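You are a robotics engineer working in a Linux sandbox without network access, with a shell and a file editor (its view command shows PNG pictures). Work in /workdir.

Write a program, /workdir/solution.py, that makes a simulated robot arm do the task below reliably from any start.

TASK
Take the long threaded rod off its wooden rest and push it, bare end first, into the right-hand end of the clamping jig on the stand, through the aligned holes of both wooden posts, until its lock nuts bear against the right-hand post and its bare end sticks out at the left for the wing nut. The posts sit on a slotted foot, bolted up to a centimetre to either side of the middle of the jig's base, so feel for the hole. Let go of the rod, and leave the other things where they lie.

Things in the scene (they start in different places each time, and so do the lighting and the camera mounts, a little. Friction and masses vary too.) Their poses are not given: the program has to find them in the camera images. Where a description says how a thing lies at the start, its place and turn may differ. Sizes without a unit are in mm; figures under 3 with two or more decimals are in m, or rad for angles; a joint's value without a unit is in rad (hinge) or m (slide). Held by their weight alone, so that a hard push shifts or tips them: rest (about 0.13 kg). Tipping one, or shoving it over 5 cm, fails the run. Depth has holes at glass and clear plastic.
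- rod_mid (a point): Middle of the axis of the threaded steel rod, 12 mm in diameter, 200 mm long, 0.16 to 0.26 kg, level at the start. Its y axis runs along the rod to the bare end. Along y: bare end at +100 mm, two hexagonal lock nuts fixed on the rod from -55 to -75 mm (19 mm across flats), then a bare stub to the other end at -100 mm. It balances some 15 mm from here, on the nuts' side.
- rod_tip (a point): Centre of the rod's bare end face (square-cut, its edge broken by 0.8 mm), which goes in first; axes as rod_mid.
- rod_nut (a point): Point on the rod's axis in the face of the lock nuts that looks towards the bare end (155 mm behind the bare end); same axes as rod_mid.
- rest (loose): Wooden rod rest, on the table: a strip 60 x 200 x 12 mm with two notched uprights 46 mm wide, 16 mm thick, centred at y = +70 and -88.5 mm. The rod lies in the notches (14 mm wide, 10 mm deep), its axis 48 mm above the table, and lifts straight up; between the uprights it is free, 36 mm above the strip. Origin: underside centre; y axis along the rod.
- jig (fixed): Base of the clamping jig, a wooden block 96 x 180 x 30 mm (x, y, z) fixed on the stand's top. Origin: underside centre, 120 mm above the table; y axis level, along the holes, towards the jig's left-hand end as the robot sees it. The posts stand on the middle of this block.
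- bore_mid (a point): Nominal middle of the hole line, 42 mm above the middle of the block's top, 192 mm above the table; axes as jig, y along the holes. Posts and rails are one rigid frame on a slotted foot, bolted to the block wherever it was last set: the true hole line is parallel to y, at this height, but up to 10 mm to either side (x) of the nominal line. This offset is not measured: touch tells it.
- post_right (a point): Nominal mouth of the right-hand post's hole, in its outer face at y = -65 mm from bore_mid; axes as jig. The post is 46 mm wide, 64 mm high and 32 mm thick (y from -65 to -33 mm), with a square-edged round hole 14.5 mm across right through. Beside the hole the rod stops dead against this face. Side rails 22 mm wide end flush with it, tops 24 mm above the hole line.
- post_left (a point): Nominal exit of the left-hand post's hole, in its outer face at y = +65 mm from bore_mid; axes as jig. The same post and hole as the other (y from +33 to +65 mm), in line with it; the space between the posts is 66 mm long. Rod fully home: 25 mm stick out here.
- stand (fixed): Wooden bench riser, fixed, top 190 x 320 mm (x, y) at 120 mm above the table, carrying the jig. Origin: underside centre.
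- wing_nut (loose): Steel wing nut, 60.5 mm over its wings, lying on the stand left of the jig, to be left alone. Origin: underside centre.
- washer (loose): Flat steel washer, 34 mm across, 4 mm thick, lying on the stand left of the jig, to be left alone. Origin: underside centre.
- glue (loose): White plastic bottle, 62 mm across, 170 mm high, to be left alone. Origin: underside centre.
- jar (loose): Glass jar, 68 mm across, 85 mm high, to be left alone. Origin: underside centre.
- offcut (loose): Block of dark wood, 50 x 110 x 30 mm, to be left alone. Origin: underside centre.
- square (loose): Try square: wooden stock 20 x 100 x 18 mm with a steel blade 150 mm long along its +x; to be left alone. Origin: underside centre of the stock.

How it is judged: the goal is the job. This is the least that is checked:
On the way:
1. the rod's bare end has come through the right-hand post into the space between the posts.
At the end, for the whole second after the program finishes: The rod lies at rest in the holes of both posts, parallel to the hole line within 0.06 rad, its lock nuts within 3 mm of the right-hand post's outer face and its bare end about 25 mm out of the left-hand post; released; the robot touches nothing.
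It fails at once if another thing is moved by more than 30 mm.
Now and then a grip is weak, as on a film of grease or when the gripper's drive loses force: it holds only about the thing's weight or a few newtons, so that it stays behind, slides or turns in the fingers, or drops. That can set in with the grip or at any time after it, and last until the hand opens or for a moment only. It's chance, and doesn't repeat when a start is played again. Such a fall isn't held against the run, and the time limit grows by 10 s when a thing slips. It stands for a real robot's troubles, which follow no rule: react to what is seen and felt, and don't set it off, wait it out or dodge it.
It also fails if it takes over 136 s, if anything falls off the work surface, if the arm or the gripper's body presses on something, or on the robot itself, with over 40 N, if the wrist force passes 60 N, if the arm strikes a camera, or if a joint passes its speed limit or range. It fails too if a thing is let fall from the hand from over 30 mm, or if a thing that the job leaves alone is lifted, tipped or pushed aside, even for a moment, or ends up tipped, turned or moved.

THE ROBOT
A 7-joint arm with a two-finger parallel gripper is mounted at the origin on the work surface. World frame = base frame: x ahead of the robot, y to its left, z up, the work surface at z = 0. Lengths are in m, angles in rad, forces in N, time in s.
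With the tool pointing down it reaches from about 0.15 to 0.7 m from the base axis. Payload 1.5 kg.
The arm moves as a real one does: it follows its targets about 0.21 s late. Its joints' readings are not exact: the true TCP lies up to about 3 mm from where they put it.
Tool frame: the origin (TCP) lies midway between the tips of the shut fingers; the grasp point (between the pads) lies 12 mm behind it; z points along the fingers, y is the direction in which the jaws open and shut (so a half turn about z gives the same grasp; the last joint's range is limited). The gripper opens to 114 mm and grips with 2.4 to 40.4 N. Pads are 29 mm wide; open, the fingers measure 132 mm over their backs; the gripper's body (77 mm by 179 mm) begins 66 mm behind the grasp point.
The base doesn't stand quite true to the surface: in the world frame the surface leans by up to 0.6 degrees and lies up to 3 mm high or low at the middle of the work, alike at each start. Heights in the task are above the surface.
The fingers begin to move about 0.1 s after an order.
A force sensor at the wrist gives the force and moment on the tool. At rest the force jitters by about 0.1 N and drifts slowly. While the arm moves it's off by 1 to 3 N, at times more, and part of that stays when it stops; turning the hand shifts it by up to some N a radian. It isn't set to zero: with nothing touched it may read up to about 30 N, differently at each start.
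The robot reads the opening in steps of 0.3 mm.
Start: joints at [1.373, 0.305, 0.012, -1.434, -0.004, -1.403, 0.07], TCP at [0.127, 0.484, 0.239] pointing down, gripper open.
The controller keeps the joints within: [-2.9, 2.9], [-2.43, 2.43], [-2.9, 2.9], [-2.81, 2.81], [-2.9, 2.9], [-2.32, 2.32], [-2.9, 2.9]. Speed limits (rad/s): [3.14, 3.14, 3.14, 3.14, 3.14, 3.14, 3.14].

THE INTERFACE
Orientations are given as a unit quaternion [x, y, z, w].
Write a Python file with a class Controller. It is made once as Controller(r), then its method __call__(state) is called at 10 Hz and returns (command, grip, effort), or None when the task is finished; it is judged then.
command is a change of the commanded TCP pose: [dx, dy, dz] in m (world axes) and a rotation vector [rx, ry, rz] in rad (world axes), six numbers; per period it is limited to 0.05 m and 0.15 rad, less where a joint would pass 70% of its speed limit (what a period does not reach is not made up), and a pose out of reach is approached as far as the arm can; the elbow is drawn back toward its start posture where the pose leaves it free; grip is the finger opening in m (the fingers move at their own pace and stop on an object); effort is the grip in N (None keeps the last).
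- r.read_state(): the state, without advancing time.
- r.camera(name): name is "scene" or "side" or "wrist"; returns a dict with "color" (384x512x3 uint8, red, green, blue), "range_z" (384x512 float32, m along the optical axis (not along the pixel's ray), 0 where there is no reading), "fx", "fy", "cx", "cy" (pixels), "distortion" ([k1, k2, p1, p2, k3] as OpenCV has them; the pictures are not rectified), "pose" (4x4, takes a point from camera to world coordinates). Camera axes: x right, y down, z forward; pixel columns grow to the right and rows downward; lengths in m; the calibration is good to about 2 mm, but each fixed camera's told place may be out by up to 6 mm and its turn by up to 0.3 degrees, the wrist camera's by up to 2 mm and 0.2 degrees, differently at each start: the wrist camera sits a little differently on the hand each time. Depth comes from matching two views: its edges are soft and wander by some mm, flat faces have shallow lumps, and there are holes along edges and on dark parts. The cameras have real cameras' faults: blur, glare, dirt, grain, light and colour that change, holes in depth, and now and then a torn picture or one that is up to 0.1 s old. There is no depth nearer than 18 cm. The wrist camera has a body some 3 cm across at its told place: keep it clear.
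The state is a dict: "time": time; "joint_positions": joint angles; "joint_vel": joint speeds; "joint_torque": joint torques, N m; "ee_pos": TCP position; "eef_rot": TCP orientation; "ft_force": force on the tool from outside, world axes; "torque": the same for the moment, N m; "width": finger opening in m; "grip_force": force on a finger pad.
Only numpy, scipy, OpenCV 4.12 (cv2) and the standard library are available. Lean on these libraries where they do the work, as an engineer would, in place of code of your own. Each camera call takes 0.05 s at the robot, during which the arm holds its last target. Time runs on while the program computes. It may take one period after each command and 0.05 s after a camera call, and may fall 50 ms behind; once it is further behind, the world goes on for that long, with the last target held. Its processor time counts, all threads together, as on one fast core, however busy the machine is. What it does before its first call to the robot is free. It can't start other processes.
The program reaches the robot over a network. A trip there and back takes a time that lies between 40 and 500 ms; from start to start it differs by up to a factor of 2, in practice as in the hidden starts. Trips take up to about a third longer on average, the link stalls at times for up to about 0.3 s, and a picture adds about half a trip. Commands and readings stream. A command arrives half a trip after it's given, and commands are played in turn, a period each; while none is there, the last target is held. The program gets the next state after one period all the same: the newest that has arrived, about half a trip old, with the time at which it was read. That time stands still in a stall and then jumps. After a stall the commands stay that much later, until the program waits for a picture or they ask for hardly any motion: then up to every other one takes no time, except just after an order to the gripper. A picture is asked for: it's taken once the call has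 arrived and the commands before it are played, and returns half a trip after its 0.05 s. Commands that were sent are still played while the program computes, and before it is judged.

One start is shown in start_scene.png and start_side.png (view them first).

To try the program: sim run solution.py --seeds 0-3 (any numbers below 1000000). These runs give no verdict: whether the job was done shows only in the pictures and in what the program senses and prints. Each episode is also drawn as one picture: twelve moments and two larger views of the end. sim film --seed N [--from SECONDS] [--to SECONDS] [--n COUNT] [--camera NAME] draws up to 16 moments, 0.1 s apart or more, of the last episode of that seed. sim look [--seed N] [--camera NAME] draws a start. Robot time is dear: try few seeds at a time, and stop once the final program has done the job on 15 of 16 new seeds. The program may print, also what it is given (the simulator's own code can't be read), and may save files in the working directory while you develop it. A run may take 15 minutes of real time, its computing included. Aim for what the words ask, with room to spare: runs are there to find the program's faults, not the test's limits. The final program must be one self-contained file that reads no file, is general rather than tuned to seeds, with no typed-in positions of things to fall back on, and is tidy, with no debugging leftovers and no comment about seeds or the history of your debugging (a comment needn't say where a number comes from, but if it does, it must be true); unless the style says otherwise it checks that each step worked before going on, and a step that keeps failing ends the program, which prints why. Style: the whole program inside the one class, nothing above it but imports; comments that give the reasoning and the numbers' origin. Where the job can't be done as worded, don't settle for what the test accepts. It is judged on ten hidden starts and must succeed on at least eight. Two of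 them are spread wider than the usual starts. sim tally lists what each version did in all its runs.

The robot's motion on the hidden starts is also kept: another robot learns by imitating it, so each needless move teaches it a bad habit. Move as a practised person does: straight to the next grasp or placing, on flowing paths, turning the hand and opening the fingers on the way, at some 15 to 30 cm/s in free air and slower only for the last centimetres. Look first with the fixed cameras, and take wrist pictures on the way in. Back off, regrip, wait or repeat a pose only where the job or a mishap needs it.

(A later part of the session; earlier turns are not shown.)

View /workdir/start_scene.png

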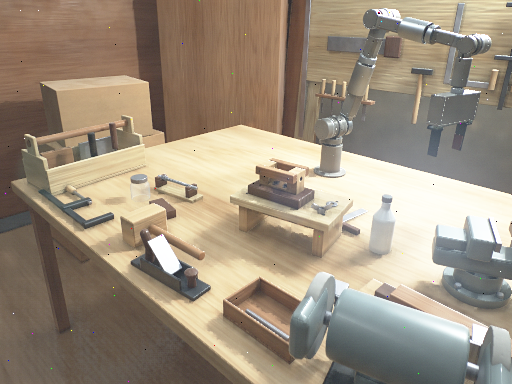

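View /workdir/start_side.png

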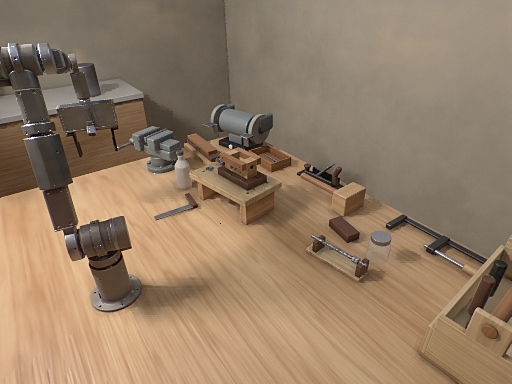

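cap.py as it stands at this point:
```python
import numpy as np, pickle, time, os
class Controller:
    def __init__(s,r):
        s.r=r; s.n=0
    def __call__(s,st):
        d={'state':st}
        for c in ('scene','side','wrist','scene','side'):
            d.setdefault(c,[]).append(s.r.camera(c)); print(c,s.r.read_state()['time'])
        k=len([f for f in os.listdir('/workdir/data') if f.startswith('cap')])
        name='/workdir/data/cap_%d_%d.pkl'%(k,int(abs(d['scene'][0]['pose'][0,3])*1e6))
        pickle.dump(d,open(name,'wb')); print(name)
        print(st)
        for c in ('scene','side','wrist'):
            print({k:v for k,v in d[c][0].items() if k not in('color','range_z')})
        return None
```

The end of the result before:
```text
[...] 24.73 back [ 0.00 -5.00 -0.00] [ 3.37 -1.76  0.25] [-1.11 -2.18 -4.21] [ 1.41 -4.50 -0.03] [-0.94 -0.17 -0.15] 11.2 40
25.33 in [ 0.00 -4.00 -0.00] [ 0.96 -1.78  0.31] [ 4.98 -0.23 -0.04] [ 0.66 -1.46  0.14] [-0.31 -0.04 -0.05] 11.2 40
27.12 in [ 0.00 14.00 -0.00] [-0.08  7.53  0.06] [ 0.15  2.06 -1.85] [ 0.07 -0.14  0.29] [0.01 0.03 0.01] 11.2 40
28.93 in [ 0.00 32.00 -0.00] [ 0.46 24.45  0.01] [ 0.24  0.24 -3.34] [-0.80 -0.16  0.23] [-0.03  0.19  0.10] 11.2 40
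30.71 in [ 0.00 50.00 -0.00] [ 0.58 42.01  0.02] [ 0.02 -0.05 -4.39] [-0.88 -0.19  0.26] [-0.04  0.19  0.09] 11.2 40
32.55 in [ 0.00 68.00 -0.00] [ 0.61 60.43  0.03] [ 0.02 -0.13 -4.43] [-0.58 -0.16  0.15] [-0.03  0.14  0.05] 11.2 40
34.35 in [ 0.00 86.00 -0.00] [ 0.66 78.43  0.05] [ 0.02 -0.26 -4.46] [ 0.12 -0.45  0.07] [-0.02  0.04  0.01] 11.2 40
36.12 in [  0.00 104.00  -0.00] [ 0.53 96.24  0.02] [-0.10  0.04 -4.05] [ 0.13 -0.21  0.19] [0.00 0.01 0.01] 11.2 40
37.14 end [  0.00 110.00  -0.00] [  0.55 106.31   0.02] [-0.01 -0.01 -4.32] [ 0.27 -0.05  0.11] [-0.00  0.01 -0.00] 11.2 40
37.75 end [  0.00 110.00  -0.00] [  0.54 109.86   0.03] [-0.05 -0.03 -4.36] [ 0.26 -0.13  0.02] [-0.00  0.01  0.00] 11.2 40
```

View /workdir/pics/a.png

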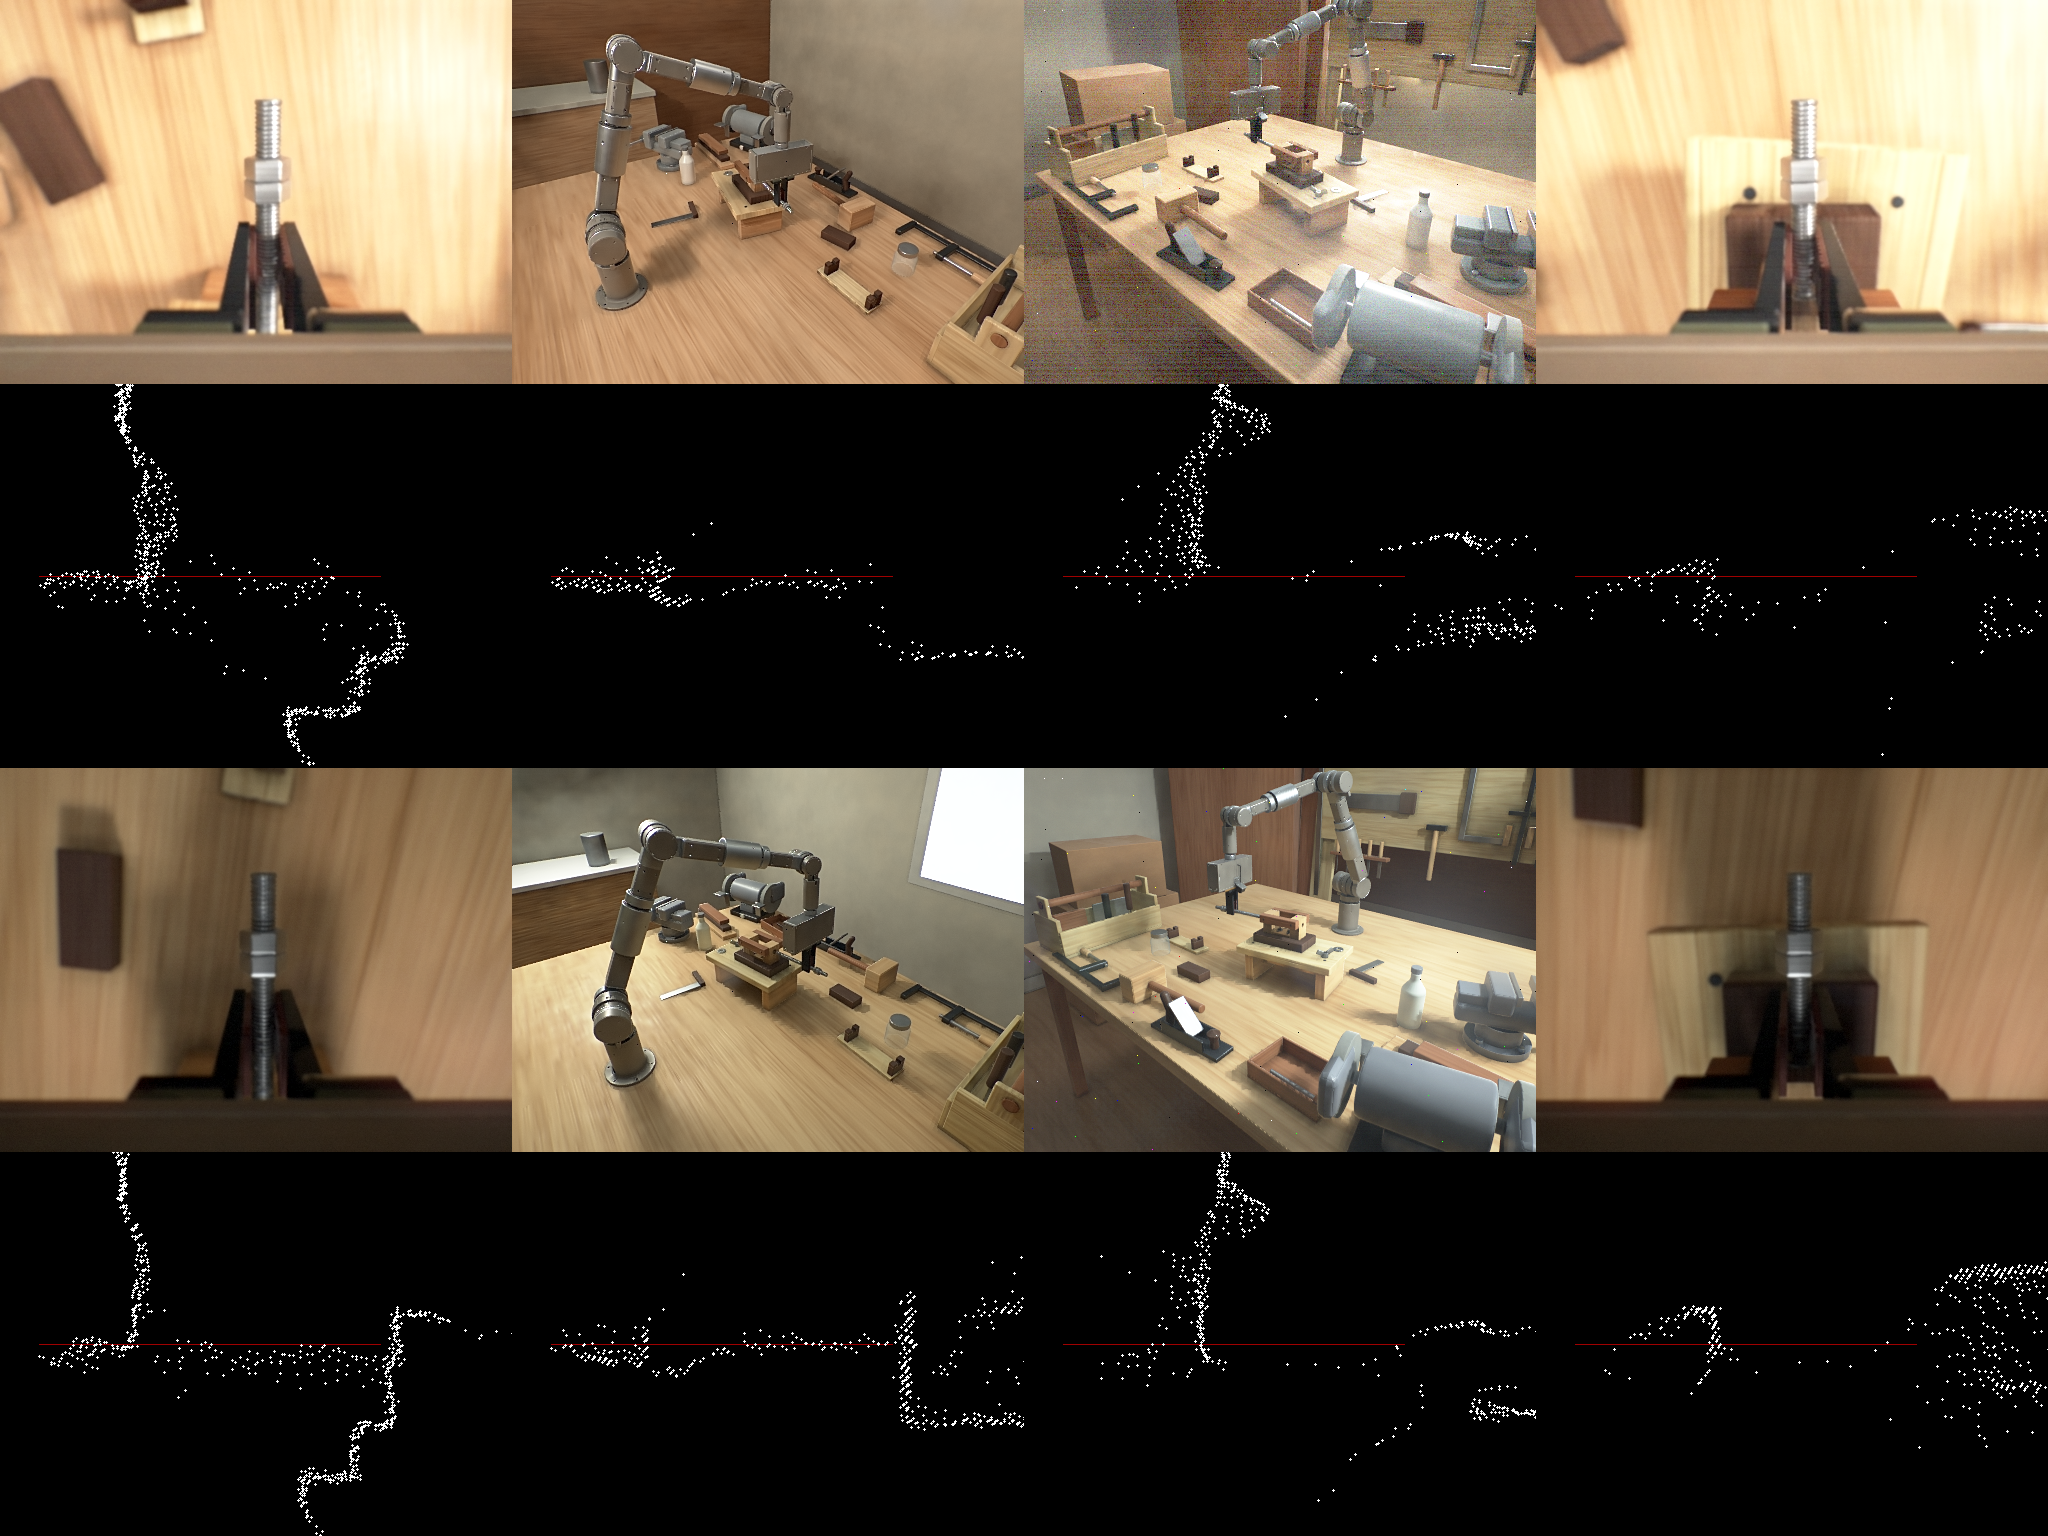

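```bash
cd /workdir; cat > solution.py <<'E'
import cv2
import numpy as np
from scipy import ndimage, optimize, stats
from scipy.spatial.transform import Rotation


class Controller:
    """Takes the threaded rod off its rest and pushes it home through both posts of the jig.

    The fixed cameras find jig and rod roughly; the wrist camera measures each as the hand passes
    over it. The rod is gripped near its balance point and fed in under force watch, feeling for a
    hole wherever it stops. That grip meets the post before the nuts do (and the rest's upright
    forbids a grip behind the nuts), so the hand changes to the stub for the last 4 cm.

    The job is a generator that yields one command per period. Lengths are in m. A hand pose is
    [x, y, z, tilt about x, tilt about y, yaw]. Rod and jig axes are matrices with the columns
    (across, along, up). "Depth" is how far the rod's tip is past the right-hand post's outer face.
    """

    class Mishap(Exception):
        """A step went wrong in a way that a new attempt can mend."""

    class Failure(Exception):
        """The job cannot go on."""

    # From the task's description.
    PERIOD = 0.1
    ROD_LENGTH, ROD_RADIUS = 0.200, 0.006
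    RAIL_TOP, HOLE_HEIGHT = 0.216, 0.192
    SECOND_POST, HOME = 0.098, 0.155    # depths at which the tip meets the left post, the nuts the right
    GRASP_POINT, HALF_PAD = 0.012, 0.0145
    WIDE_OPEN, FULL_GRIP = 0.114, 40.0

    # Commands are changes of the commanded pose, so its first value must be known. This is the
    # stated start pose, refined by where the readings settle; the first reading is 4 mm off it.
    START = np.array([0.1265, 0.4838, 0.2385, 0.0, 0.0, 1.315])
    # The wrist camera's told pose in the tool frame, read off with the arm at rest.
    CAMERA_AT = np.array([0.0710, -0.0037, -0.1651])
    CAMERA_TURN = Rotation.from_euler("zyx", [90.04, -14.43, 0.01], degrees=True).as_matrix()

    # Grips, measured back from the tip. The first has the balance point (115 mm) at the pads' edge
    # and still brings the tip 14 mm into the left post, so the rod can be let go there. The second
    # is on the stub, 3 mm behind the nuts: should it slide, the fingers push on the nuts.
    CARRY_GRIP, STUB_GRIP = 0.130, 0.1925
    HANDOVER = CARRY_GRIP - HALF_PAD - 0.003
    STAND_OFF = -0.040      # depth at which even a drooping tip is short of the jig's base
    FIRST_HOLE = 0.016      # middle of the right-hand post, about which a rod in it can swivel
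    NARROW = 0.038          # opening that passes the nuts (22 mm over their corners)
    ATTEMPTS = 5

    # Grid of the fixed cameras' height map; it covers the arm's reach in front of the base.
    MAP_CELL, MAP_CORNER, MAP_SHAPE = 0.006, np.array([-0.06, -0.9]), (160, 300)

    def __init__(self, r):
        self.robot = r
        self.state = None
        self.pose = self.START.copy()
        self.opening, self.effort = self.WIDE_OPEN, self.FULL_GRIP
        self.rays = {}
        self.finger_edges = []
        self.camera_shift = 0.0
        self.free_table = self.plane = None
        self.seen_mouth = self.jig_axes = None
        self.aim, self.slant = np.zeros(2), np.zeros(2)     # corrections (across, up) found by touch
        self.rod_guess = None       # (middle, yaw) where the rod should be lying
        self.rod_strayed = False    # it fell, and may be some way from there
        self.rod_in_jig = False
        self.hold = None            # (tip, pitch) of the rod in the tool frame while it is held
        self.depth = None           # commanded depth while the held rod is on the hole line
        self.free_force = np.zeros(3)
        self.steps = self.job()

    def __call__(self, state):
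        self.state = state
        command = next(self.steps, None)
        return None if command is None else (command, self.opening, self.effort)

    # ------------------------------------------------------------------ the job

    def job(self):
        try:
            jig_guess = self.survey()
            yield from self.inspect_jig(*jig_guess)
            for _ in range(self.ATTEMPTS):
                try:
                    yield from self.attempt()
                    self.report("the rod is home and the hand is clear")
                    return
                except self.Mishap as mishap:
                    self.report(mishap)
            raise self.Failure(f"no success in {self.ATTEMPTS} attempts")
        except self.Failure as failure:
            self.report(f"giving up: {failure}")

    def attempt(self):
        if self.hold is not None:
            yield from self.lay_down()
        if self.rod_in_jig:
            rod = yield from self.inspect_seat()
        else:
            yield from self.pick()
            yield from self.carry()
            rod = yield from self.insert()
        for _ in range(3):
            yield from self.push_home(*rod)
            rod = yield from self.inspect_seat()
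            gap = self.HOME - self.in_jig(rod[0])[1]
            if gap < 0.002:
                return
            self.report(f"the nuts are still {gap * 1000:.0f} mm from the post")
        raise self.Failure("the rod will not go home")

    def report(self, text):
        print(f"{self.state['time']:5.1f} s: {text}")

    def inspect_jig(self, centre, yaw):
        """Measure the posts' frame from above; the way to the rod leads over it."""
        # This offset puts the frame clear of the fingers and their depth shadows. At this height
        # the arm is nearly straight at 0.66 m, so a far jig is viewed a little from the side.
        spot = centre + Rotation.from_euler("z", yaw).apply([-0.012, 0.025, 0])[:2]
        spot *= min(1.0, 0.655 / np.linalg.norm(spot))
        goal = np.r_[spot, self.RAIL_TOP + 0.06, 0, 0, self.hand_yaw(yaw - np.pi / 2, spot)]
        yield from self.glide(goal, leave=(goal[:3] - self.pose[:3]) / 3 + (0, 0, 0.02))
        for _ in range(3):
            # The arm runs 0.2 s late and a picture may be 0.1 s old: let it come to rest.
            yield from self.wait(0.3)
            pic = self.picture("wrist")
            frame = self.measure_frame(pic, centre, yaw)
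            if frame is not None:
                self.seen_mouth, self.jig_axes = frame
                self.note_fingers(pic)
                return
        raise self.Failure("the wrist camera does not find the posts' frame")

    def locate_rod(self):
        """Hover over the rod and measure it. Returns its middle, its axes and the points around it."""
        self.opening = self.WIDE_OPEN
        centre, yaw = self.rod_guess
        # A rod that is not where it should be is sought from higher up, in a widening search.
        detours = [(0, 0), (0, -0.12), (-0.15, 0), (0.12, 0), (0, 0.12)]
        for _ in range(8):
            middle, axes = self.rod_guess[0], self.level_axes(self.rod_guess[1], np.zeros(3))
            if self.rod_strayed:
                if not detours:
                    break
                spot = centre[:2] + self.level_axes(yaw, np.zeros(3))[:2, :2] @ detours.pop(0)
                spot *= min(1.0, 0.655 / np.linalg.norm(spot))
                goal = np.r_[spot, self.RAIL_TOP + 0.04, 0, 0, self.pose[5]]
            else:
                # From 10 cm up the whole rod is in view and beyond the camera's 18 cm blind range.
                goal = self.hand_pose(middle + axes @ (0, 0.008, 0.10), axes)
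            yield from self.hop(goal)
            yield from self.wait(0.2)
            pic = self.picture("wrist")
            self.note_fingers(pic)
            points = self.cloud(pic) + self.camera_shift * (pic["pose"][:3, :3] @ self.CAMERA_TURN[1])
            rod = self.measure_rod(points, goal[:2])
            if rod is None:
                self.rod_strayed = True
                continue
            close = not self.rod_strayed and rod[1][:, 1] @ axes[:, 1] > 0.8
            self.rod_guess, self.rod_strayed = (rod[0], self.yaw_of(rod[1])), False
            if close:
                return (*rod, points)
        raise self.Failure("the rod is nowhere to be seen")

    def pick(self):
        middle, axes, points = yield from self.locate_rod()
        tip = middle + axes[:, 1] * self.ROD_LENGTH / 2
        # The hand stands square to the rod, up to a tilt of 0.3 rad if the rod leans on something.
        lean = np.arcsin(axes[2, 1])
        hand_axes = axes @ Rotation.from_euler("x", np.clip(lean, -0.3, 0.3) - lean).as_matrix()
        grasp = tip - axes[:, 1] * self.CARRY_GRIP
        x, y, z = ((points - grasp) @ hand_axes).T
        # The fingertips go 12 mm past the axis, or stop 2.5 mm above what the rod lies on.
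        beside = (abs(y) < self.HALF_PAD + 0.002) & (abs(x) > 0.011) & (abs(x) < self.NARROW / 2 + 0.011)
        floor = np.percentile(z[beside], 90) if beside.sum() > 20 else -np.inf
        below = min(self.GRASP_POINT, -floor - 0.0025)
        body = (abs(x) < 0.095) & (y > -0.09) & (y < 0.043) & (z > 0.073 - below)
        if below < 0.002 or body.sum() > 40:
            raise self.Failure("the rod lies where the hand has no room to grip it")
        self.opening = self.NARROW
        yield from self.glide(self.hand_pose(grasp - hand_axes[:, 2] * below, hand_axes),
                              arrive=hand_axes[:, 2] * 0.05, speed=0.16)
        yield from self.grip(tip, axes[:, 1])
        if abs(self.hold[1]) > 0.1:
            raise self.Mishap("the rod lies askew in the fingers")

    def carry(self):
        """Lift the rod straight out of the notches and swing it onto the hole line in one curve."""
        self.aim, self.slant = np.zeros(2), np.zeros(2)
        goal = self.pose_at(self.STAND_OFF)
        for detour in np.arange(0, 0.25, 0.03):
            leave = np.array([0, 0, max(goal[2] - self.pose[2], 0.06) + detour])
            arrive = self.jig_axes @ (0, -0.02 - detour, detour / 2)
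            if self.clears_jig(self.curve(goal, leave, arrive, turn_from=0.15)):
                break
        yield from self.glide(goal, leave, arrive, turn_from=0.15)
        self.depth = self.STAND_OFF
        slide, swell = self.measure_hold(self.picture("wrist"))
        if abs(slide) > 0.004 or abs(swell) > 0.12:
            raise self.Mishap("the rod has moved in the fingers")
        yield from self.settle()

    def insert(self):
        """Feed the rod in as far as the first grip allows and let go. Returns its tip and direction."""
        self.free_force = self.state["ft_force"]
        yield from self.feed(self.HANDOVER)
        # Before letting go, make sure that the rod went in with the hand.
        slide, swell = self.measure_hold(self.picture("wrist"))
        if abs(slide) > 0.025 or abs(swell) > 0.12:
            raise self.Mishap("the rod did not go in with the hand")
        self.rod_in_jig = True
        yield from self.release()
        if abs(slide) > 0.005:
            self.report(f"the rod slid {slide * 1000:.0f} mm in the fingers")
            return (yield from self.inspect_seat())
        # Let go, the rod sinks onto the first hole's lip (1.25 mm of play) and, as it about balances
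        # there, tips by up to 0.025 rad until the second hole stops it. Half of that is assumed.
        along = self.jig_axes @ (self.slant[0], 1, self.slant[1] + 0.012)
        lip = self.mouth() + self.jig_axes @ (self.aim[0], 0, self.aim[1] - 0.00125)
        return lip + along * self.HANDOVER, along

    def push_home(self, tip, along):
        """Grip the stub, push until the nuts bear against the post, and let go."""
        axes = self.axes(along, self.plane)
        goal = self.hand_pose(tip - axes[:, 1] * self.STUB_GRIP - axes[:, 2] * self.GRASP_POINT, axes)
        self.opening = self.NARROW
        yield from self.glide(goal, arrive=np.array([0, 0, max(self.pose[2] - goal[2] - 0.02, 0)]), speed=0.15)
        yield from self.grip(tip, axes[:, 1], widest=0.024)
        self.free_force = self.state["ft_force"]
        self.depth = self.in_jig(tip)[1]
        if self.depth < self.SECOND_POST + 0.004:
            # Not yet in the second hole: level the rod first, clear of that post's face.
            self.depth = min(self.depth, self.SECOND_POST - 0.005)
            yield from self.glide(self.pose_at(self.depth), speed=0.03)
        yield from self.feed(self.HOME + 0.008)
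        yield from self.release()

    def inspect_seat(self):
        """Rise clear of the rod and measure it in the jig. Returns its tip and direction."""
        self.opening = self.WIDE_OPEN
        back = min(-0.035, self.in_jig(self.pose[:3])[1] + 0.01)
        goal = self.hand_pose(self.mouth() + self.jig_axes @ (0, back, 0.065), self.jig_axes)
        yield from self.glide(goal, leave=np.array([0, 0, 0.04]), speed=0.15)
        for _ in range(2):
            yield from self.wait(0.2)
            rod = self.measure_seat(self.picture("wrist"))
            if rod is not None:
                return rod
        self.rod_in_jig, self.rod_strayed = False, True
        self.rod_guess = (self.mouth() - self.jig_axes[:, 1] * 0.13, self.yaw_of(self.jig_axes))
        raise self.Mishap("the rod is not in the jig")

    def lay_down(self):
        """Put a badly held rod on a free part of the table, to be measured and gripped afresh."""
        if self.depth is not None and self.depth > self.STAND_OFF:
            yield from self.glide(self.pose_at(self.STAND_OFF - 0.01), speed=0.08)
        self.depth, self.rod_in_jig = None, False
        axes = self.level_axes(self.yaw_of(self.jig_axes), self.plane)
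        spot = self.free_spot()
        down = self.hand_pose(spot + axes @ (0, -0.03, 0.004), axes)
        above = down + np.r_[axes @ (0, 0.04, 0.13), 0, 0, 0]
        yield from self.hop(above)
        # Sinking backwards lets a drooping tip trail on the table and turn the rod level; a
        # lighter grip lets it turn.
        self.effort = 15.0
        yield from self.glide(down, speed=0.08)
        yield from self.settle()
        yield from self.release()
        self.rod_guess, self.rod_strayed = (spot + axes[:, 2] * 0.008, self.yaw_of(axes)), False

    # ------------------------------------------------------------------ touch

    def grip(self, tip, along, widest=0.014):
        """Close on the rod, check the grip, and note how the rod lies in the hand."""
        for _ in range(3):
            self.opening, self.effort = 0.0, self.FULL_GRIP
            yield from self.wait(0.4)
            # The readings are up to about 1 s late; 2 s is ample for them to show the grip.
            yield from self.wait(2.0, until=lambda: self.state["grip_force"] > 0.7 * self.FULL_GRIP)
            if not 0.009 < self.state["width"] < widest:
                yield from self.release()
                raise self.Mishap("the fingers did not close on the rod")
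            if self.state["grip_force"] > 0.7 * self.FULL_GRIP:
                hand = Rotation.from_quat(self.state["eef_rot"]).inv()
                local = hand.apply(along)
                # The pads centre and square the rod, so only its place in their plane is kept.
                self.hold = (hand.apply(tip - self.state["ee_pos"]) * (1, 0, 1), np.arctan2(local[2], -local[0]))
                return
            self.report("the grip is weak, gripping again")
            yield from self.release()
        raise self.Failure("the gripper has no force")

    def release(self):
        self.hold = self.depth = None
        self.opening = self.NARROW
        # The fingers start 0.1 s late and take 0.25 s for this stroke. The arm's own lag covers
        # the last of it; the next grip or picture shows whether they opened.
        yield from self.wait(0.3)

    def feed(self, goal):
        """Advance the tip to a depth, feeling for the hole at either post if it stops there."""
        for _ in range(4):
            if (yield from self.advance(goal)):
                return
            stop = self.felt_tip()[1]
            if stop > self.HOME - 0.012 or self.HANDOVER - 0.006 < stop < goal < self.HOME:
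                return      # the nuts, or the fingers, are against the post
            if min(abs(stop), abs(stop - self.SECOND_POST)) > 0.010:
                raise self.Mishap(f"the rod jams at a depth of {stop * 1000:.0f} mm")
            yield from self.feel_for_hole(stop)
        raise self.Mishap("the rod keeps stopping")

    def advance(self, goal):
        """Move along the hole line. True at the goal, False if the rod has been stopped.

        The readings show a command's effect up to 0.9 s later and the arm gives by about 1.6 N/mm
        (both measured), so force is kept low by how far the command may lead the felt tip: 10 mm
        past a face that the tip has not been felt to pass, and 30 mm elsewhere.
        """
        faces = np.array([0.0, self.SECOND_POST, self.HOME])
        speed, trail = 0.0, []
        deadline = self.state["time"] + 20
        while self.state["time"] < deadline:
            now, felt = self.state["time"], self.felt_tip()[1]
            trail.append((now, felt))
            earlier = [depth for time, depth in trail if time < now - 0.25]
            stalled = bool(earlier) and felt - earlier[-1] < 0.0005
            resistance = (self.free_force - self.state["ft_force"]) @ self.jig_axes[:, 1]
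            # The sensor is off by up to 3 N in motion, so a small force counts only with a stall.
            if resistance > 15 or (resistance > 4 and stalled):
                return False
            if self.depth > goal - 1e-4 and felt > goal - 0.004:
                return True
            face = np.append(faces[faces > felt - 0.0035], np.inf)[0]
            limit = min(goal, face + 0.010, felt + 0.030)
            # Brake at 0.1 m/s2 so as to cross a face at 13 mm/s and to stop at the limit.
            to_face = max(face - 0.004 - self.depth, 0)
            speed = min(speed + 0.02, 0.06, np.sqrt(0.013 ** 2 + 0.2 * to_face), np.sqrt(0.2 * max(limit - self.depth, 0)))
            self.depth = max(self.depth, min(self.depth + speed * self.PERIOD, limit))
            # A regripped rod starts a little off the line: close in on it over a few periods.
            target = self.pose_at(self.depth)
            offset = self.pose - self.pose_at(self.depth - speed * self.PERIOD)
            yield from self.send(target + 0.7 * offset * (speed > 0))
        raise self.Mishap("the arm does not follow along the hole line")

    def feel_for_hole(self, stop):
        """Rest the tip on the face and slide it in a spiral until it drops into the hole."""
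        self.report(f"the tip stops at a depth of {stop * 1000:.0f} mm, feeling for the hole")
        first = stop < self.SECOND_POST / 2
        lever = stop - self.FIRST_HOLE
        aim, slant = self.aim.copy(), self.slant.copy()
        self.depth = stop + 0.004       # presses with about 6 N
        yield from self.glide(self.pose_at(self.depth), speed=0.03)
        angle = radius = 0.0
        # Turns 2.5 mm apart cannot miss a hole that takes the tip from 2 mm off. The spiral grows
        # furthest upwards, since a rod that has turned in the fingers droops.
        while radius < (0.010 if first else 0.006):
            tip = self.felt_tip()
            if tip[1] > stop + 0.002:
                break
            angle += min(0.5, 0.0008 / max(radius, 1e-4))       # 8 mm/s
            radius = 0.0025 * angle / (2 * np.pi)
            offset = np.array([min(radius, 0.005) * np.cos(angle), max(radius * np.sin(angle), -0.006)])
            if first:
                self.aim = aim + offset
            else:
                self.slant = slant + offset / lever     # swivel the rod in the first hole
            yield from self.send(self.pose_at(self.depth))
        else:
            self.aim, self.slant = aim, slant
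            raise self.Mishap("no hole is felt")
        if first:
            # Sight is good to about 2 mm; a greater error in height means that the rod has turned.
            droop = tip[2] - np.clip(tip[2], -0.002, 0.002)
            self.hold = (self.hold[0] + (0, 0, droop), self.hold[1] + droop / self.CARRY_GRIP)
            self.aim = np.array([tip[0], tip[2] - droop])
        else:
            self.slant = (tip[[0, 2]] - aim) / lever
        self.depth += 0.002
        yield from self.glide(self.pose_at(self.depth), speed=0.03)
        yield from self.wait(0.6)

    def felt_tip(self):
        """Where the joints' readings put the held rod's tip, in the jig's axes."""
        return self.in_jig(self.state["ee_pos"] + Rotation.from_quat(self.state["eef_rot"]).apply(self.hold[0]))

    # ------------------------------------------------------------------ motion

    def send(self, pose):
        """One period towards a pose, watching that a held rod is still there."""
        if self.hold is not None and self.state["width"] < 0.007:
            hand = Rotation.from_quat(self.state["eef_rot"])
            where = self.state["ee_pos"] + hand.apply(self.hold[0] + (self.ROD_LENGTH / 2, 0, 0))
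            self.rod_in_jig = self.depth is not None and self.felt_tip()[1] > 0.01
            if np.linalg.norm((where - self.rod_guess[0])[:2]) > 0.04:
                self.rod_guess, self.rod_strayed = (where, self.pose[5] + np.pi / 2), True
            self.hold = self.depth = None
            raise self.Mishap("the rod has slipped out of the fingers")
        turn = self.orientation(pose) * self.orientation(self.pose).inv()
        command = np.r_[pose[:3] - self.pose[:3], turn.as_rotvec()]
        self.pose = pose.copy()
        yield command

    def wait(self, seconds, until=lambda: False):
        for _ in range(round(seconds / self.PERIOD)):
            if until():
                return
            yield from self.send(self.pose)

    def settle(self):
        """Wait for the hand to arrive. If it stops elsewhere, part of a command was cut off at a
        limit of the arm: take up the count again from the reading and make up the difference."""
        def reading():
            axes = Rotation.from_quat(self.state["eef_rot"]).as_matrix()
            return self.hand_pose(self.state["ee_pos"], -axes[:, [1, 0, 2]])

        def arrived():
            error = reading() - self.pose
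            return np.linalg.norm(error[:3]) < 0.003 and np.linalg.norm(error[3:]) < 0.015

        yield from self.wait(2.0, until=arrived)
        if not arrived():
            goal, self.pose = self.pose, reading()
            yield from self.glide(goal, speed=0.08)
            yield from self.wait(1.5, until=arrived)

    def curve(self, goal, leave=None, arrive=None, turn_from=0.0):
        """Poses along a cubic Bezier curve; leave and arrive point from its ends to its handles."""
        span = goal - self.pose
        leave = span[:3] / 3 if leave is None else leave
        arrive = -span[:3] / 3 if arrive is None else arrive
        u = np.linspace(0, 1, 101)[:, None]
        place = self.pose[:3] + 3 * u * (1 - u) ** 2 * leave + 3 * u * u * (1 - u) * (span[:3] + arrive) + u ** 3 * span[:3]
        if turn_from:
            u = np.sin(np.pi / 2 * np.clip((u - turn_from) / (1 - turn_from), 0, 1)) ** 2
        return np.c_[place, self.pose[3:] + u * span[3:]]

    def glide(self, goal, leave=None, arrive=None, speed=0.26, turn_from=0.0):
        """Follow a curve with soft ramps, turning at 1.3 rad/s at most (the limit is 1.5)."""
        poses = self.curve(goal, leave, arrive, turn_from)
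        steps = np.diff(poses, axis=0)
        costs = np.maximum(np.linalg.norm(steps[:, :3], axis=1) / speed, np.linalg.norm(steps[:, 3:], axis=1) / 1.3)
        progress = np.r_[0, np.cumsum(costs + 1e-9)]
        ramp = min(0.6, np.sqrt(0.6 * progress[-1]))
        count = max(2, int(np.ceil((max(progress[-1], ramp) + ramp) / self.PERIOD)))
        times = (np.arange(count) + 0.5) * self.PERIOD
        pace = np.sin(np.pi / 2 * np.minimum(np.minimum(times, times[::-1]) / ramp, 1)) ** 2
        for done in np.cumsum(pace) / pace.sum() * progress[-1]:
            yield from self.send(np.array([np.interp(done, progress, column) for column in poses.T]))

    def hop(self, goal):
        """Travel to a pose, rising early or sinking late so as to keep above the things between."""
        span = goal[:3] - self.pose[:3]
        if span[2] > 0:
            yield from self.glide(goal, leave=span * (0, 0, 1), arrive=-span * (1, 1, 0) / 3, turn_from=0.15)
        else:
            yield from self.glide(goal, leave=span * (1, 1, 0) / 3, arrive=-span * (0, 0, 0.8))

    def clears_jig(self, poses):
        """Whether the held rod keeps 2 cm from the posts' frame, and from the base and stand below."""
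        rod = self.hold[0] + np.outer(np.linspace(0, self.ROD_LENGTH, 6), (1, 0, 0))
        x, y, z = self.in_jig(np.vstack([pose[:3] + self.orientation(pose).apply(rod) for pose in poses[15::4]])).T
        frame = (abs(x) < 0.07) & (y > -0.02) & (y < 0.15) & (z < 0.05)
        stand = (abs(x) < 0.14) & (y > -0.08) & (y < 0.33) & (z < -0.02)
        return not np.any(frame | stand)

    # ------------------------------------------------------------------ geometry

    @staticmethod
    def orientation(pose):
        return Rotation.from_rotvec([pose[3], pose[4], 0]) * Rotation.from_euler("xz", [np.pi, pose[5]])

    def hand_yaw(self, yaw, place):
        """The turn of this yaw that the last joint can reach: it stands at about bearing - yaw."""
        bearing = np.arctan2(place[1], place[0])
        joint = (bearing - yaw + np.pi) % (2 * np.pi) - np.pi
        if abs(joint) > 2.75:
            raise self.Failure("the rod points where the wrist cannot turn")
        return bearing - joint

    def hand_pose(self, place, axes):
        """Fingers down the axes' z and the camera on their -y side, where it sees the nuts."""
        tilt = Rotation.align_vectors(axes[:, 2], [0, 0, 1])[0]
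        back = tilt.inv().apply(-axes[:, 1])
        return np.r_[place, tilt.as_rotvec()[:2], self.hand_yaw(np.arctan2(back[1], back[0]), place)]

    def pose_at(self, depth):
        """The hand pose that holds the rod on the hole line with its tip at this depth."""
        across, up = self.aim + self.slant * (depth - self.FIRST_HOLE)
        tip = self.mouth() + self.jig_axes @ (across, depth, up)
        axes = self.axes(self.jig_axes @ (self.slant[0], 1, self.slant[1]), self.plane)
        pose = self.hand_pose(tip, axes @ Rotation.from_euler("x", self.hold[1]).as_matrix())
        pose[:3] -= self.orientation(pose).apply(self.hold[0])
        return pose

    def mouth(self):
        """Mouth of the right-hand hole. The tool's y axis ran against the jig's x as it was seen."""
        return self.seen_mouth - self.camera_shift * self.jig_axes[:, 0]

    def in_jig(self, points):
        return (points - self.mouth()) @ self.jig_axes

    @staticmethod
    def axes(along, plane):
        """Axes with y in the given direction and x level with the table."""
        across = np.cross(along, [-plane[0], -plane[1], 1.0])
        axes = np.c_[across, along, np.cross(across, along)]
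        return axes / np.linalg.norm(axes, axis=0)

    def level_axes(self, yaw, plane):
        flat = np.array([-np.sin(yaw), np.cos(yaw)])
        return self.axes(np.r_[flat, flat @ plane[:2]], plane)

    @staticmethod
    def yaw_of(axes):
        return np.arctan2(axes[1, 0], axes[0, 0])

    # ------------------------------------------------------------------ sight

    def picture(self, name):
        pic = self.robot.camera(name)
        self.state = self.robot.read_state()
        return pic

    @staticmethod
    def lens(pic):
        return np.array([[pic["fx"], 0, pic["cx"]], [0, pic["fy"], pic["cy"]], [0, 0, 1]]), pic["distortion"]

    def cloud(self, pic):
        """World points of the pixels that have depth, in the order of the pixels."""
        z = pic["range_z"].ravel()
        if pic["fx"] not in self.rays:
            pixels = np.indices(pic["range_z"].shape)[::-1].reshape(2, -1).T.astype(np.float32)
            flat = cv2.undistortPoints(pixels[:, None].copy(), *self.lens(pic))[:, 0]
            self.rays[pic["fx"]] = np.c_[flat, np.ones(len(flat))]
        return (self.rays[pic["fx"]][z > 0] * z[z > 0, None]) @ pic["pose"][:3, :3].T + pic["pose"][:3, 3]

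    def sample(self, pic, image, points, on_hand=False):
        """An image's values where a 2-D array of points (world, or tool frame if on_hand) appears."""
        turn, place = (self.CAMERA_TURN, self.CAMERA_AT) if on_hand else (pic["pose"][:3, :3], pic["pose"][:3, 3])
        pixels = cv2.projectPoints((points.reshape(-1, 3) - place) @ turn, np.zeros(3), np.zeros(3), *self.lens(pic))[0]
        pixels = pixels.reshape(*points.shape[:2], 2).astype(np.float32)
        return cv2.remap(image.astype(np.float32), pixels, None, cv2.INTER_LINEAR, borderMode=cv2.BORDER_REPLICATE)

    @staticmethod
    def table_plane(points):
        """The table as z = a x + b y + c in one camera's view, which takes up that camera's errors."""
        reach = np.hypot(points[:, 0], points[:, 1])
        low = points[(reach > 0.15) & (reach < 0.8) & (abs(points[:, 2]) < 0.025)][::7]
        if len(low) < 200:
            return None
        design = np.c_[low[:, :2], np.ones(len(low))]
        plane = np.array([0, 0, np.median(low[:, 2])])
        for band in (0.010, 0.005, 0.003, 0.003):
            near = abs(design @ plane - low[:, 2]) < band
            plane = np.linalg.lstsq(design[near], low[near, 2], rcond=None)[0]
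        return plane

    @staticmethod
    def heights(points, plane):
        return points[:, 2] - points[:, :2] @ plane[:2] - plane[2]

    @staticmethod
    def height_map(points, heights, corner, shape, cell):
        """The greatest height in each cell of a grid, -1 where nothing was seen."""
        index = np.floor((points[:, :2] - corner) / cell).astype(int)
        inside = np.all((index >= 0) & (index < shape), axis=1)
        grid = np.full(shape, -1.0, np.float32)
        np.maximum.at(grid, tuple(index[inside].T), heights[inside].astype(np.float32))
        return grid

    def map_cells(self):
        return self.MAP_CORNER + (np.indices(self.MAP_SHAPE).transpose(1, 2, 0) + 0.5) * self.MAP_CELL

    def survey(self):
        """Find jig and rod to about 1 cm and 0.1 rad by their heights. Returns the jig's centre and yaw."""
        for _ in range(3):
            maps = []
            for name in ("scene", "side"):
                points = self.cloud(self.picture(name))
                plane = self.table_plane(points)
                if plane is not None:
                    heights = self.heights(points, plane)
                    low = heights < 0.26    # leaves out the arm
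                    maps.append(self.height_map(points[low], heights[low], self.MAP_CORNER, self.MAP_SHAPE, self.MAP_CELL))
            if len(maps) < 2:
                continue
            both, side = np.maximum(*maps), maps[1]
            # The jig: a 90 x 130 mm top with nothing as high around it, amid the stand's top.
            jig = self.match_shape([(abs(both - 0.214) < 0.014, [(2, 0.048, 0.068), (-1, 0.09, 0.10)]),
                                    (abs(both - 0.120) < 0.010, [(0.3, 0.085, 0.11), (-0.3, 0.05, 0.09)])])
            # The rod: a lone ridge 200 mm long and 50 mm high. The stand may hide it from the scene
            # camera, which also smears it.
            rod = self.match_shape([(abs(side - 0.050) < 0.014, [(1, 0.010, 0.10), (-0.7, 0.05, 0.13), (0.7, 0.028, 0.11)]),
                                    (side > 0.07, [(-1, 0.04, 0.12)]),
                                    (abs(side) < 0.02, [(-1, 0.005, 0.095)])])
            # Well seen, they score about 0.013 and 0.003 m2.
            if jig[0] > 0.006 and rod[0] > 0.001:
                self.rod_guess = (np.r_[rod[1], 0.048], rod[2])
                self.free_table = abs(ndimage.median_filter(both, 3)) < 0.012
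                return jig[1:]
        raise self.Failure("the fixed cameras do not find the jig and the rod")

    def match_shape(self, layers):
        """Best (score, centre, yaw) within reach for masks weighed by boxes (weight, half x, half y)."""
        cells, cell = self.map_cells(), self.MAP_CELL
        unreachable = abs(np.linalg.norm(cells, axis=2) - 0.5) > 0.3
        gx, gy = np.mgrid[-23:24, -23:24] * cell
        found = []
        for yaw in np.radians(np.arange(-84, 91, 6)):
            x, y = abs(gx * np.cos(yaw) + gy * np.sin(yaw)), abs(gy * np.cos(yaw) - gx * np.sin(yaw))
            score = np.where(unreachable, -np.inf, 0)
            for mask, boxes in layers:
                kernel = sum(weight * np.clip((a - x) / cell + 0.5, 0, 1) * np.clip((b - y) / cell + 0.5, 0, 1)
                             for weight, a, b in boxes)
                score += cv2.filter2D(np.float32(mask), -1, np.float32(kernel), borderType=cv2.BORDER_CONSTANT)
            peak = np.unravel_index(score.argmax(), score.shape)
            found.append((score[peak] * cell ** 2, cells[peak], yaw))
        return max(found, key=lambda match: match[0])

    def free_spot(self):
        """The nearest point on the table, right of the stand, with room for rod and hand around it."""
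        cells = self.map_cells()
        room = ndimage.distance_transform_edt(self.free_table) * self.MAP_CELL
        usable = (abs(np.linalg.norm(cells, axis=2) - 0.45) < 0.17) & ((cells - self.mouth()[:2]) @ self.jig_axes[:2, 1] < -0.17)
        cost = np.linalg.norm(cells - self.pose[:2], axis=2) + 10 * np.maximum(0.14 - room, 0)
        spot = cells[usable][cost[usable].argmin()]
        return np.r_[spot, spot @ self.plane[:2] + self.plane[2]]

    def note_fingers(self, pic):
        """Find how far the wrist camera sits to the side of its told place (up to 2 mm, more than
        the hole's play) from the open fingertips, which are symmetric about the tool's axis."""
        if self.state["width"] < self.WIDE_OPEN - 0.002:
            return
        offsets = np.arange(-45, 46) * 1e-4
        edges = []
        for side in (-1, 1):
            x, y = np.meshgrid(np.linspace(-0.010, 0.010, 21), side * self.state["width"] / 2 + offsets)
            light = self.sample(pic, pic["color"], np.dstack([x, y, np.full_like(x, -0.001)]), on_hand=True)
            edges.append(-side * ndimage.gaussian_filter1d(np.log(light.mean(axis=(1, 2)) + 8), 4, order=1))
        self.finger_edges.append(np.maximum(edges, 1e-4))
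        # A finger's edge is in every picture, a shadow's edge only in one: the product keeps the first.
        self.camera_shift = -offsets[np.log(self.finger_edges).sum(axis=0).argmax(axis=1)].mean()

    def measure_frame(self, pic, centre, yaw):
        """Mouth and axes of the hole line from the outline of the posts' frame, or None."""
        points = self.cloud(pic)
        plane = self.table_plane(points)
        if plane is None:
            return None
        # The posts' tops lie 2 mm below the rails'.
        top = (abs(self.heights(points, plane) - self.RAIL_TOP + 0.001) < 0.004) \
            & (np.linalg.norm(points[:, :2] - centre, axis=1) < 0.11)
        solid = np.zeros(pic["range_z"].shape, np.uint8)
        solid[pic["range_z"] > 0] = top
        core = cv2.morphologyEx(solid, cv2.MORPH_OPEN, np.ones((3, 3)))[pic["range_z"] > 0] > 0
        if core.sum() < 5000:
            return None
        centre, size, angle = cv2.minAreaRect(points[core, :2].astype(np.float32))
        if np.abs(np.sort(size) - (0.090, 0.130)).max() > 0.004:
            return None
        yaw += (np.radians(angle) - yaw + np.pi / 4) % (np.pi / 2) - np.pi / 4
        axes = self.level_axes(yaw, plane)
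        origin = np.r_[centre, np.dot(centre, plane[:2]) + plane[2] + self.RAIL_TOP]
        x, y, z = ((points[top] - origin) @ axes).T
        origin += axes[:, 2] * np.median(z[(abs(abs(x) - 0.034) < 0.007) & (abs(y) < 0.06)])
        # Depth edges wander, so each centre line is fitted to the whole length of two opposite edges.
        band = np.linspace(-0.005, 0.005, 51)
        lines = []
        for k, half, stations in ((0, 0.045, np.linspace(-0.06, 0.06, 61)), (1, 0.065, np.linspace(-0.04, 0.04, 41))):
            low, high = (self.sample(pic, solid, origin + (edge + band)[:, None, None] * axes[:, k]
                                     + stations[:, None] * axes[:, 1 - k]).mean(axis=0) for edge in (-half, half))
            middles = (high - low) * np.ptp(band) / 2
            lines.append(optimize.least_squares(lambda line: line[0] + line[1] * stations - middles, (0, 0),
                                                loss="cauchy", f_scale=0.0005).x)
        origin += axes @ (lines[0][0], lines[1][0], self.HOLE_HEIGHT - self.RAIL_TOP)
        axes = self.level_axes(yaw - lines[0][1], plane)
        self.plane = plane
        return origin - 0.065 * axes[:, 1], axes

    def measure_rod(self, points, centre):
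        """Middle and axes of the rod, wherever it lies in a wrist picture's points, or None."""
        plane = self.table_plane(points)
        if plane is None:
            return None
        cell, half = 0.002, 160
        corner = centre - half * cell
        grid = self.height_map(points, self.heights(points, plane), corner, (2 * half, 2 * half), cell)
        grid = np.maximum(cv2.morphologyEx(grid, cv2.MORPH_CLOSE, np.ones((2, 2))), 0)
        # Candidates are straight ridges under 30 mm wide that stand 7 mm proud of their surroundings.
        ridges = cv2.morphologyEx(grid, cv2.MORPH_TOPHAT, cv2.getStructuringElement(cv2.MORPH_ELLIPSE, (15, 15))) > 0.007
        lines = cv2.HoughLinesP(ridges.astype(np.uint8), 1, np.pi / 180, 40, minLineLength=45, maxLineGap=6)
        if lines is None:
            return None
        crest, share = ndimage.maximum_filter(grid, 3), np.linspace(0, 1, 30)
        for line in sorted(lines.reshape(-1, 2, 2)[:, :, ::-1], key=lambda ends: -np.linalg.norm(ends[1] - ends[0]))[:12]:
            path = np.round(line[0] + share[:, None] * (line[1] - line[0])).astype(int)
            rise, base = stats.theilslopes(crest[tuple(path.T)], share)[:2]
            flat = corner + (line + 0.5) * cell
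            ends = np.c_[flat, flat @ plane[:2] + plane[2] + base + np.array([0, rise]) - self.ROD_RADIUS]
            rod = self.fit_rod(points, plane, ends.mean(axis=0), ends[1] - ends[0])
            if rod is not None:
                return rod
        return None

    @staticmethod
    def slices(local):
        """Rows (y, middle x, width, crest z) for each 2 mm slice of points lying about the y axis."""
        slot = np.round(local[:, 1] / 0.002).astype(int)
        rows = []
        for k in np.unique(slot):
            x, _, z = local[slot == k].T
            crest = abs(x - x.mean()) < 0.003
            if crest.sum() >= 2:
                rows.append((k * 0.002, x.mean(), np.ptp(x), z[crest].mean()))
        return np.reshape(rows, (-1, 4))

    def fit_rod(self, points, plane, middle, along):
        """Refine a rough line to the rod's axis; None unless it has the rod's length and its nuts."""
        points = points[np.linalg.norm(points - middle, axis=1) < 0.2]
        for _ in range(3):
            axes = self.axes(along, plane)
            local = (points - middle) @ axes
            rows = self.slices(local[(abs(local[:, 0]) < 0.014) & (local[:, 2] > 0) & (local[:, 2] < 0.015)])
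            y, x, width, z = max(np.split(rows, np.flatnonzero(np.diff(rows[:, 0]) > 0.02) + 1), key=len).T
            bare = width < 0.015
            if bare.sum() < 35:
                return None
            (dx, x0), (dz, z0) = (stats.siegelslopes(values[bare], y[bare]) for values in (x, z))
            mid = (y[0] + y[-1]) / 2
            # The crest reads 5.2 mm above the axis, as measured on the rod in its rest.
            middle = middle + axes @ (x0 + dx * mid, mid, z0 + dz * mid - 0.0052)
            along = axes @ (dx, 1, dz)
        # The nuts, 65 mm from the middle, stand 3.5 to 5 mm above the crest.
        rear, front = (np.interp(mid + end + np.linspace(-0.007, 0.007, 8), y, z - z0 - dz * y).mean() for end in (-0.065, 0.065))
        if abs(np.ptp(y) - self.ROD_LENGTH) > 0.008 or abs(rear - front) < 0.002:
            return None
        return middle, self.axes(along if rear > front else -along, plane)

    def measure_hold(self, pic):
        """Compare the held rod's stub with where it should be. Returns how far it has slid towards
        the tip, and the share by which it looks wider (it nears the camera when the tip droops).

        There is no depth this near, so the stub is found by its outline: grey steel on warm wood.
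        """
        tip, pitch = self.hold
        step = 0.0004
        along, across = np.mgrid[-100:160, -36:37] * step
        points = tip + (self.ROD_LENGTH - along)[..., None] * (np.cos(pitch), 0, -np.sin(pitch)) \
            + (across - self.camera_shift)[..., None] * (0, 1, 0)
        colour = np.log(self.sample(pic, pic["color"], points, on_hand=True) + 10)
        warmth = colour[..., 0] - colour[..., 2]
        sides = ndimage.gaussian_filter(warmth, 1.2, order=(0, 1))
        ends = -ndimage.gaussian_filter(warmth, 2, order=(1, 0))[:, 28:45].mean(axis=1)
        # Mean edge strength over the 20 mm that follow each possible end, for each half width.
        flanks = ndimage.uniform_filter1d((sides[:, 46:60] - sides[:, 26:12:-1]) / 2, 50, axis=0, origin=-25)
        score = np.sqrt(np.maximum(flanks, 0) * np.maximum(ends, 0)[:, None])[:200]
        row, column = np.unravel_index(score.argmax(), score.shape)
        return along[row, 0], across[0, 46 + column] / self.ROD_RADIUS - 1

    def measure_seat(self, pic):
        """Tip and direction of a rod in the first hole, from its stub, or None if there is none."""
        local = self.in_jig(self.cloud(pic) - self.camera_shift * self.jig_axes[:, 0])
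        x, y, z = local.T
        # The first hole's play lets the rod lean by 0.08 rad, hence a cone about the hole line.
        rows = self.slices(local[(y < -0.004) & (y > -0.2) & (abs(x) < 0.014 - 0.08 * y) & (z < 0.016) & (z > -0.003 + 0.08 * y)])
        rows = np.split(rows, np.flatnonzero(np.diff(rows[:, 0]) > 0.012) + 1)[-1]
        if len(rows) < 12:
            return None
        _, x, _, z = np.median(rows[1:10], axis=0)
        stub = np.array([x, rows[5, 0], z - 0.0052])
        along = np.array([self.aim[0], self.FIRST_HOLE, self.aim[1]]) - stub
        along /= np.linalg.norm(along)
        tip = stub + along * (self.ROD_LENGTH + rows[0, 0] - stub[1])
        return self.mouth() + self.jig_axes @ tip, self.jig_axes @ along
E
cat > mk.py <<'E'
"""Builds dev.py: solution.py plus logging and optional fault injection."""
import sys
src=open('/workdir/solution.py').read().replace('class Controller:','class Base:')
extra=open(sys.argv[1]).read() if len(sys.argv)>1 else 'Mid=Base\n'
open('/workdir/dev.py','w').write(src+'\n'+extra+'''
import pickle, traceback
np.set_printoptions(precision=1,suppress=True,linewidth=200)
class Controller(Mid):
    def __init__(s,r):
        super().__init__(r); s.log=[]; s.pics=[]
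    def __call__(s,st):
        try: out=super().__call__(st)
        except Exception: print(traceback.format_exc()); out=None
        g=s.steps; names=[]
        while g is not None and getattr(g,'gi_frame',None): names.append(g.gi_code.co_name); g=g.gi_yieldfrom
        s.log.append((st,s.pose.copy(),'/'.join(n for n in names if n not in('job','attempt','send')),s.depth,s.felt_tip() if s.hold is not None else None,s.jig_axes))
        if out is None:
            n='/workdir/data/run_%d.pkl'%int(s.pics[0][1]['pose'][0,3]*1e6);print(n);pickle.dump((s.log,s.pics),open(n,'wb'))
        return out
    def picture(s,n):
        p=super().picture(n); s.pics.append((s.log[-1][2] if s.log else n,p,s.state,s.hold,s.camera_shift,s.seen_mouth,s.jig_axes)); return p
    def measure_hold(s,p):
        m=super().measure_hold(p); s.report('hold slide %.1f swell %.2f shift %.2f'%(m[0]*1e3,m[1],s.camera_shift*1e3)); return m
    def measure_seat(s,p):
        m=super().measure_seat(p); s.report('seat %s'%(None if m is None else (s.in_jig(m[0])*1e3,m[1]@s.jig_axes*1e3),)); return m
    def advance(s,g):
        m=yield from super().advance(g); s.report('advance %s tip %s F %s'%(m,s.felt_tip()*1e3,(s.state['ft_force']-s.free_force)@s.jig_axes)); return m
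''')
E
cat > lg.py <<'E'
import sys,pickle,numpy as np
np.set_printoptions(precision=1,suppress=True,linewidth=200,floatmode='fixed')
log,pics=pickle.load(open(sys.argv[1],'rb'));a,b=(map(float,sys.argv[2:4]) if len(sys.argv)>2 else (0,999));f0=None;k=int(sys.argv[4]) if len(sys.argv)>4 else 1
for st,q,tag,d,tip,F in log[::k]:
    if not a<=st['time']<=b: continue
    if f0 is None:f0=st['ft_force']
    F=np.eye(3) if F is None else F
    print('%.2f'%st['time'],tag,q[:3]*1e3,(st['ee_pos']-q[:3])@F*1e3,'d %.1f'%(d*1e3) if d is not None else '',tip*1e3 if tip is not None else '','F',(st['ft_force']-f0)@F,'%.1f %.0f'%(st['width']*1e3,st['grip_force']))
E
python3 mk.py; sim run dev.py --seeds 2-5
```

```text
seed 2: ran (63.06 s, 0.64 s of it while the program computed)
  peaks (forces smoothed over 0.04 s; joint_speed as a share of its limit): {'wrist_N': 53.99, 'joint_speed': 0.5}
  printed:
     13.2 s: hold slide -0.4 swell -0.27 shift -1.05
     13.2 s: the rod has moved in the fingers
     24.3 s: hold slide -0.8 swell -0.27 shift -1.00
     24.3 s: the rod has moved in the fingers
     39.3 s: hold slide -0.4 swell -0.27 shift -1.00
     39.3 s: the rod has moved in the fingers
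     50.4 s: hold slide -0.8 swell -0.27 shift -1.05
     50.4 s: the rod has moved in the fingers
     61.6 s: hold slide -2.0 swell -0.27 shift -1.05
     61.6 s: the rod has moved in the fingers
     61.6 s: giving up: no success in 5 attempts
    /workdir/data/run_1405316.pkl
seed 3: ran (67.93 s, 0.64 s of it while the program computed)
  peaks (forces smoothed over 0.04 s; joint_speed as a share of its limit): {'wrist_N': 36.32, 'joint_speed': 0.27}
  printed:
     13.5 s: hold slide -0.4 swell -0.27 shift -0.90
     13.5 s: the rod has moved in the fingers
     26.3 s: hold slide -0.8 swell -0.33 shift -0.90
     26.3 s: the rod has moved in the fingers
     41.4 s: hold slide -2.8 swell -0.27 shift -0.90
     41.4 s: the rod has moved in the fingers
     54.0 s: hold slide -2.4 swell -0.27 shift -0.90
     54.0 s: the rod has moved in the fingers
     66.5 s: hold slide 0.0 swell -0.27 shift -0.90
     66.5 s: the rod has moved in the fingers
     66.5 s: giving up: no success in 5 attempts
    /workdir/data/run_1404544.pkl
seed 4: ran (53.91 s, 0.74 s of it while the program computed)
  peaks (forces smoothed over 0.04 s; joint_speed as a share of its limit): {'wrist_N': 6.31, 'joint_speed': 0.32}
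  printed:
     16.2 s: hold slide 0.4 swell -0.27 shift -0.70
     16.2 s: the rod has moved in the fingers
     27.4 s: hold slide 0.4 swell -0.27 shift -0.75
     27.4 s: the rod has moved in the fingers
     29.3 s: the rod has slipped out of the fingers
     41.2 s: hold slide 0.0 swell -0.27 shift -0.70
     41.2 s: the rod has moved in the fingers
     52.3 s: hold slide -0.8 swell -0.27 shift -0.70
     52.3 s: the rod has moved in the fingers
     52.3 s: giving up: no success in 5 attempts
    /workdir/data/run_1402115.pkl
seed 5: ran (60.72 s, 0.8 s of it while the program computed)
  peaks (forces smoothed over 0.04 s; joint_speed as a share of its limit): {'wrist_N': 5.9, 'joint_speed': 0.4}
  printed:
     15.7 s: hold slide 2.0 swell -0.33 shift -1.25
     15.7 s: the rod has moved in the fingers
     26.4 s: hold slide -1.2 swell -0.33 shift -1.30
     26.4 s: the rod has moved in the fingers
     37.2 s: hold slide -2.0 swell -0.33 shift -1.35
     37.2 s: the rod has moved in the fingers
     48.1 s: hold slide -0.8 swell -0.33 shift -1.35
     48.1 s: the rod has moved in the fingers
     59.1 s: hold slide 0.0 swell -0.33 shift -1.40
     59.1 s: the rod has moved in the fingers
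     59.1 s: giving up: no success in 5 attempts
    /workdir/data/run_1392340.pkl
seed 2 drawn, picture: /workdir/pics/film_18_2.png
seed 3 drawn, picture: /workdir/pics/film_18_3.png
seed 4 drawn, picture: /workdir/pics/film_18_4.png
seed 5 drawn, picture: /workdir/pics/film_18_5.png
4 run
```

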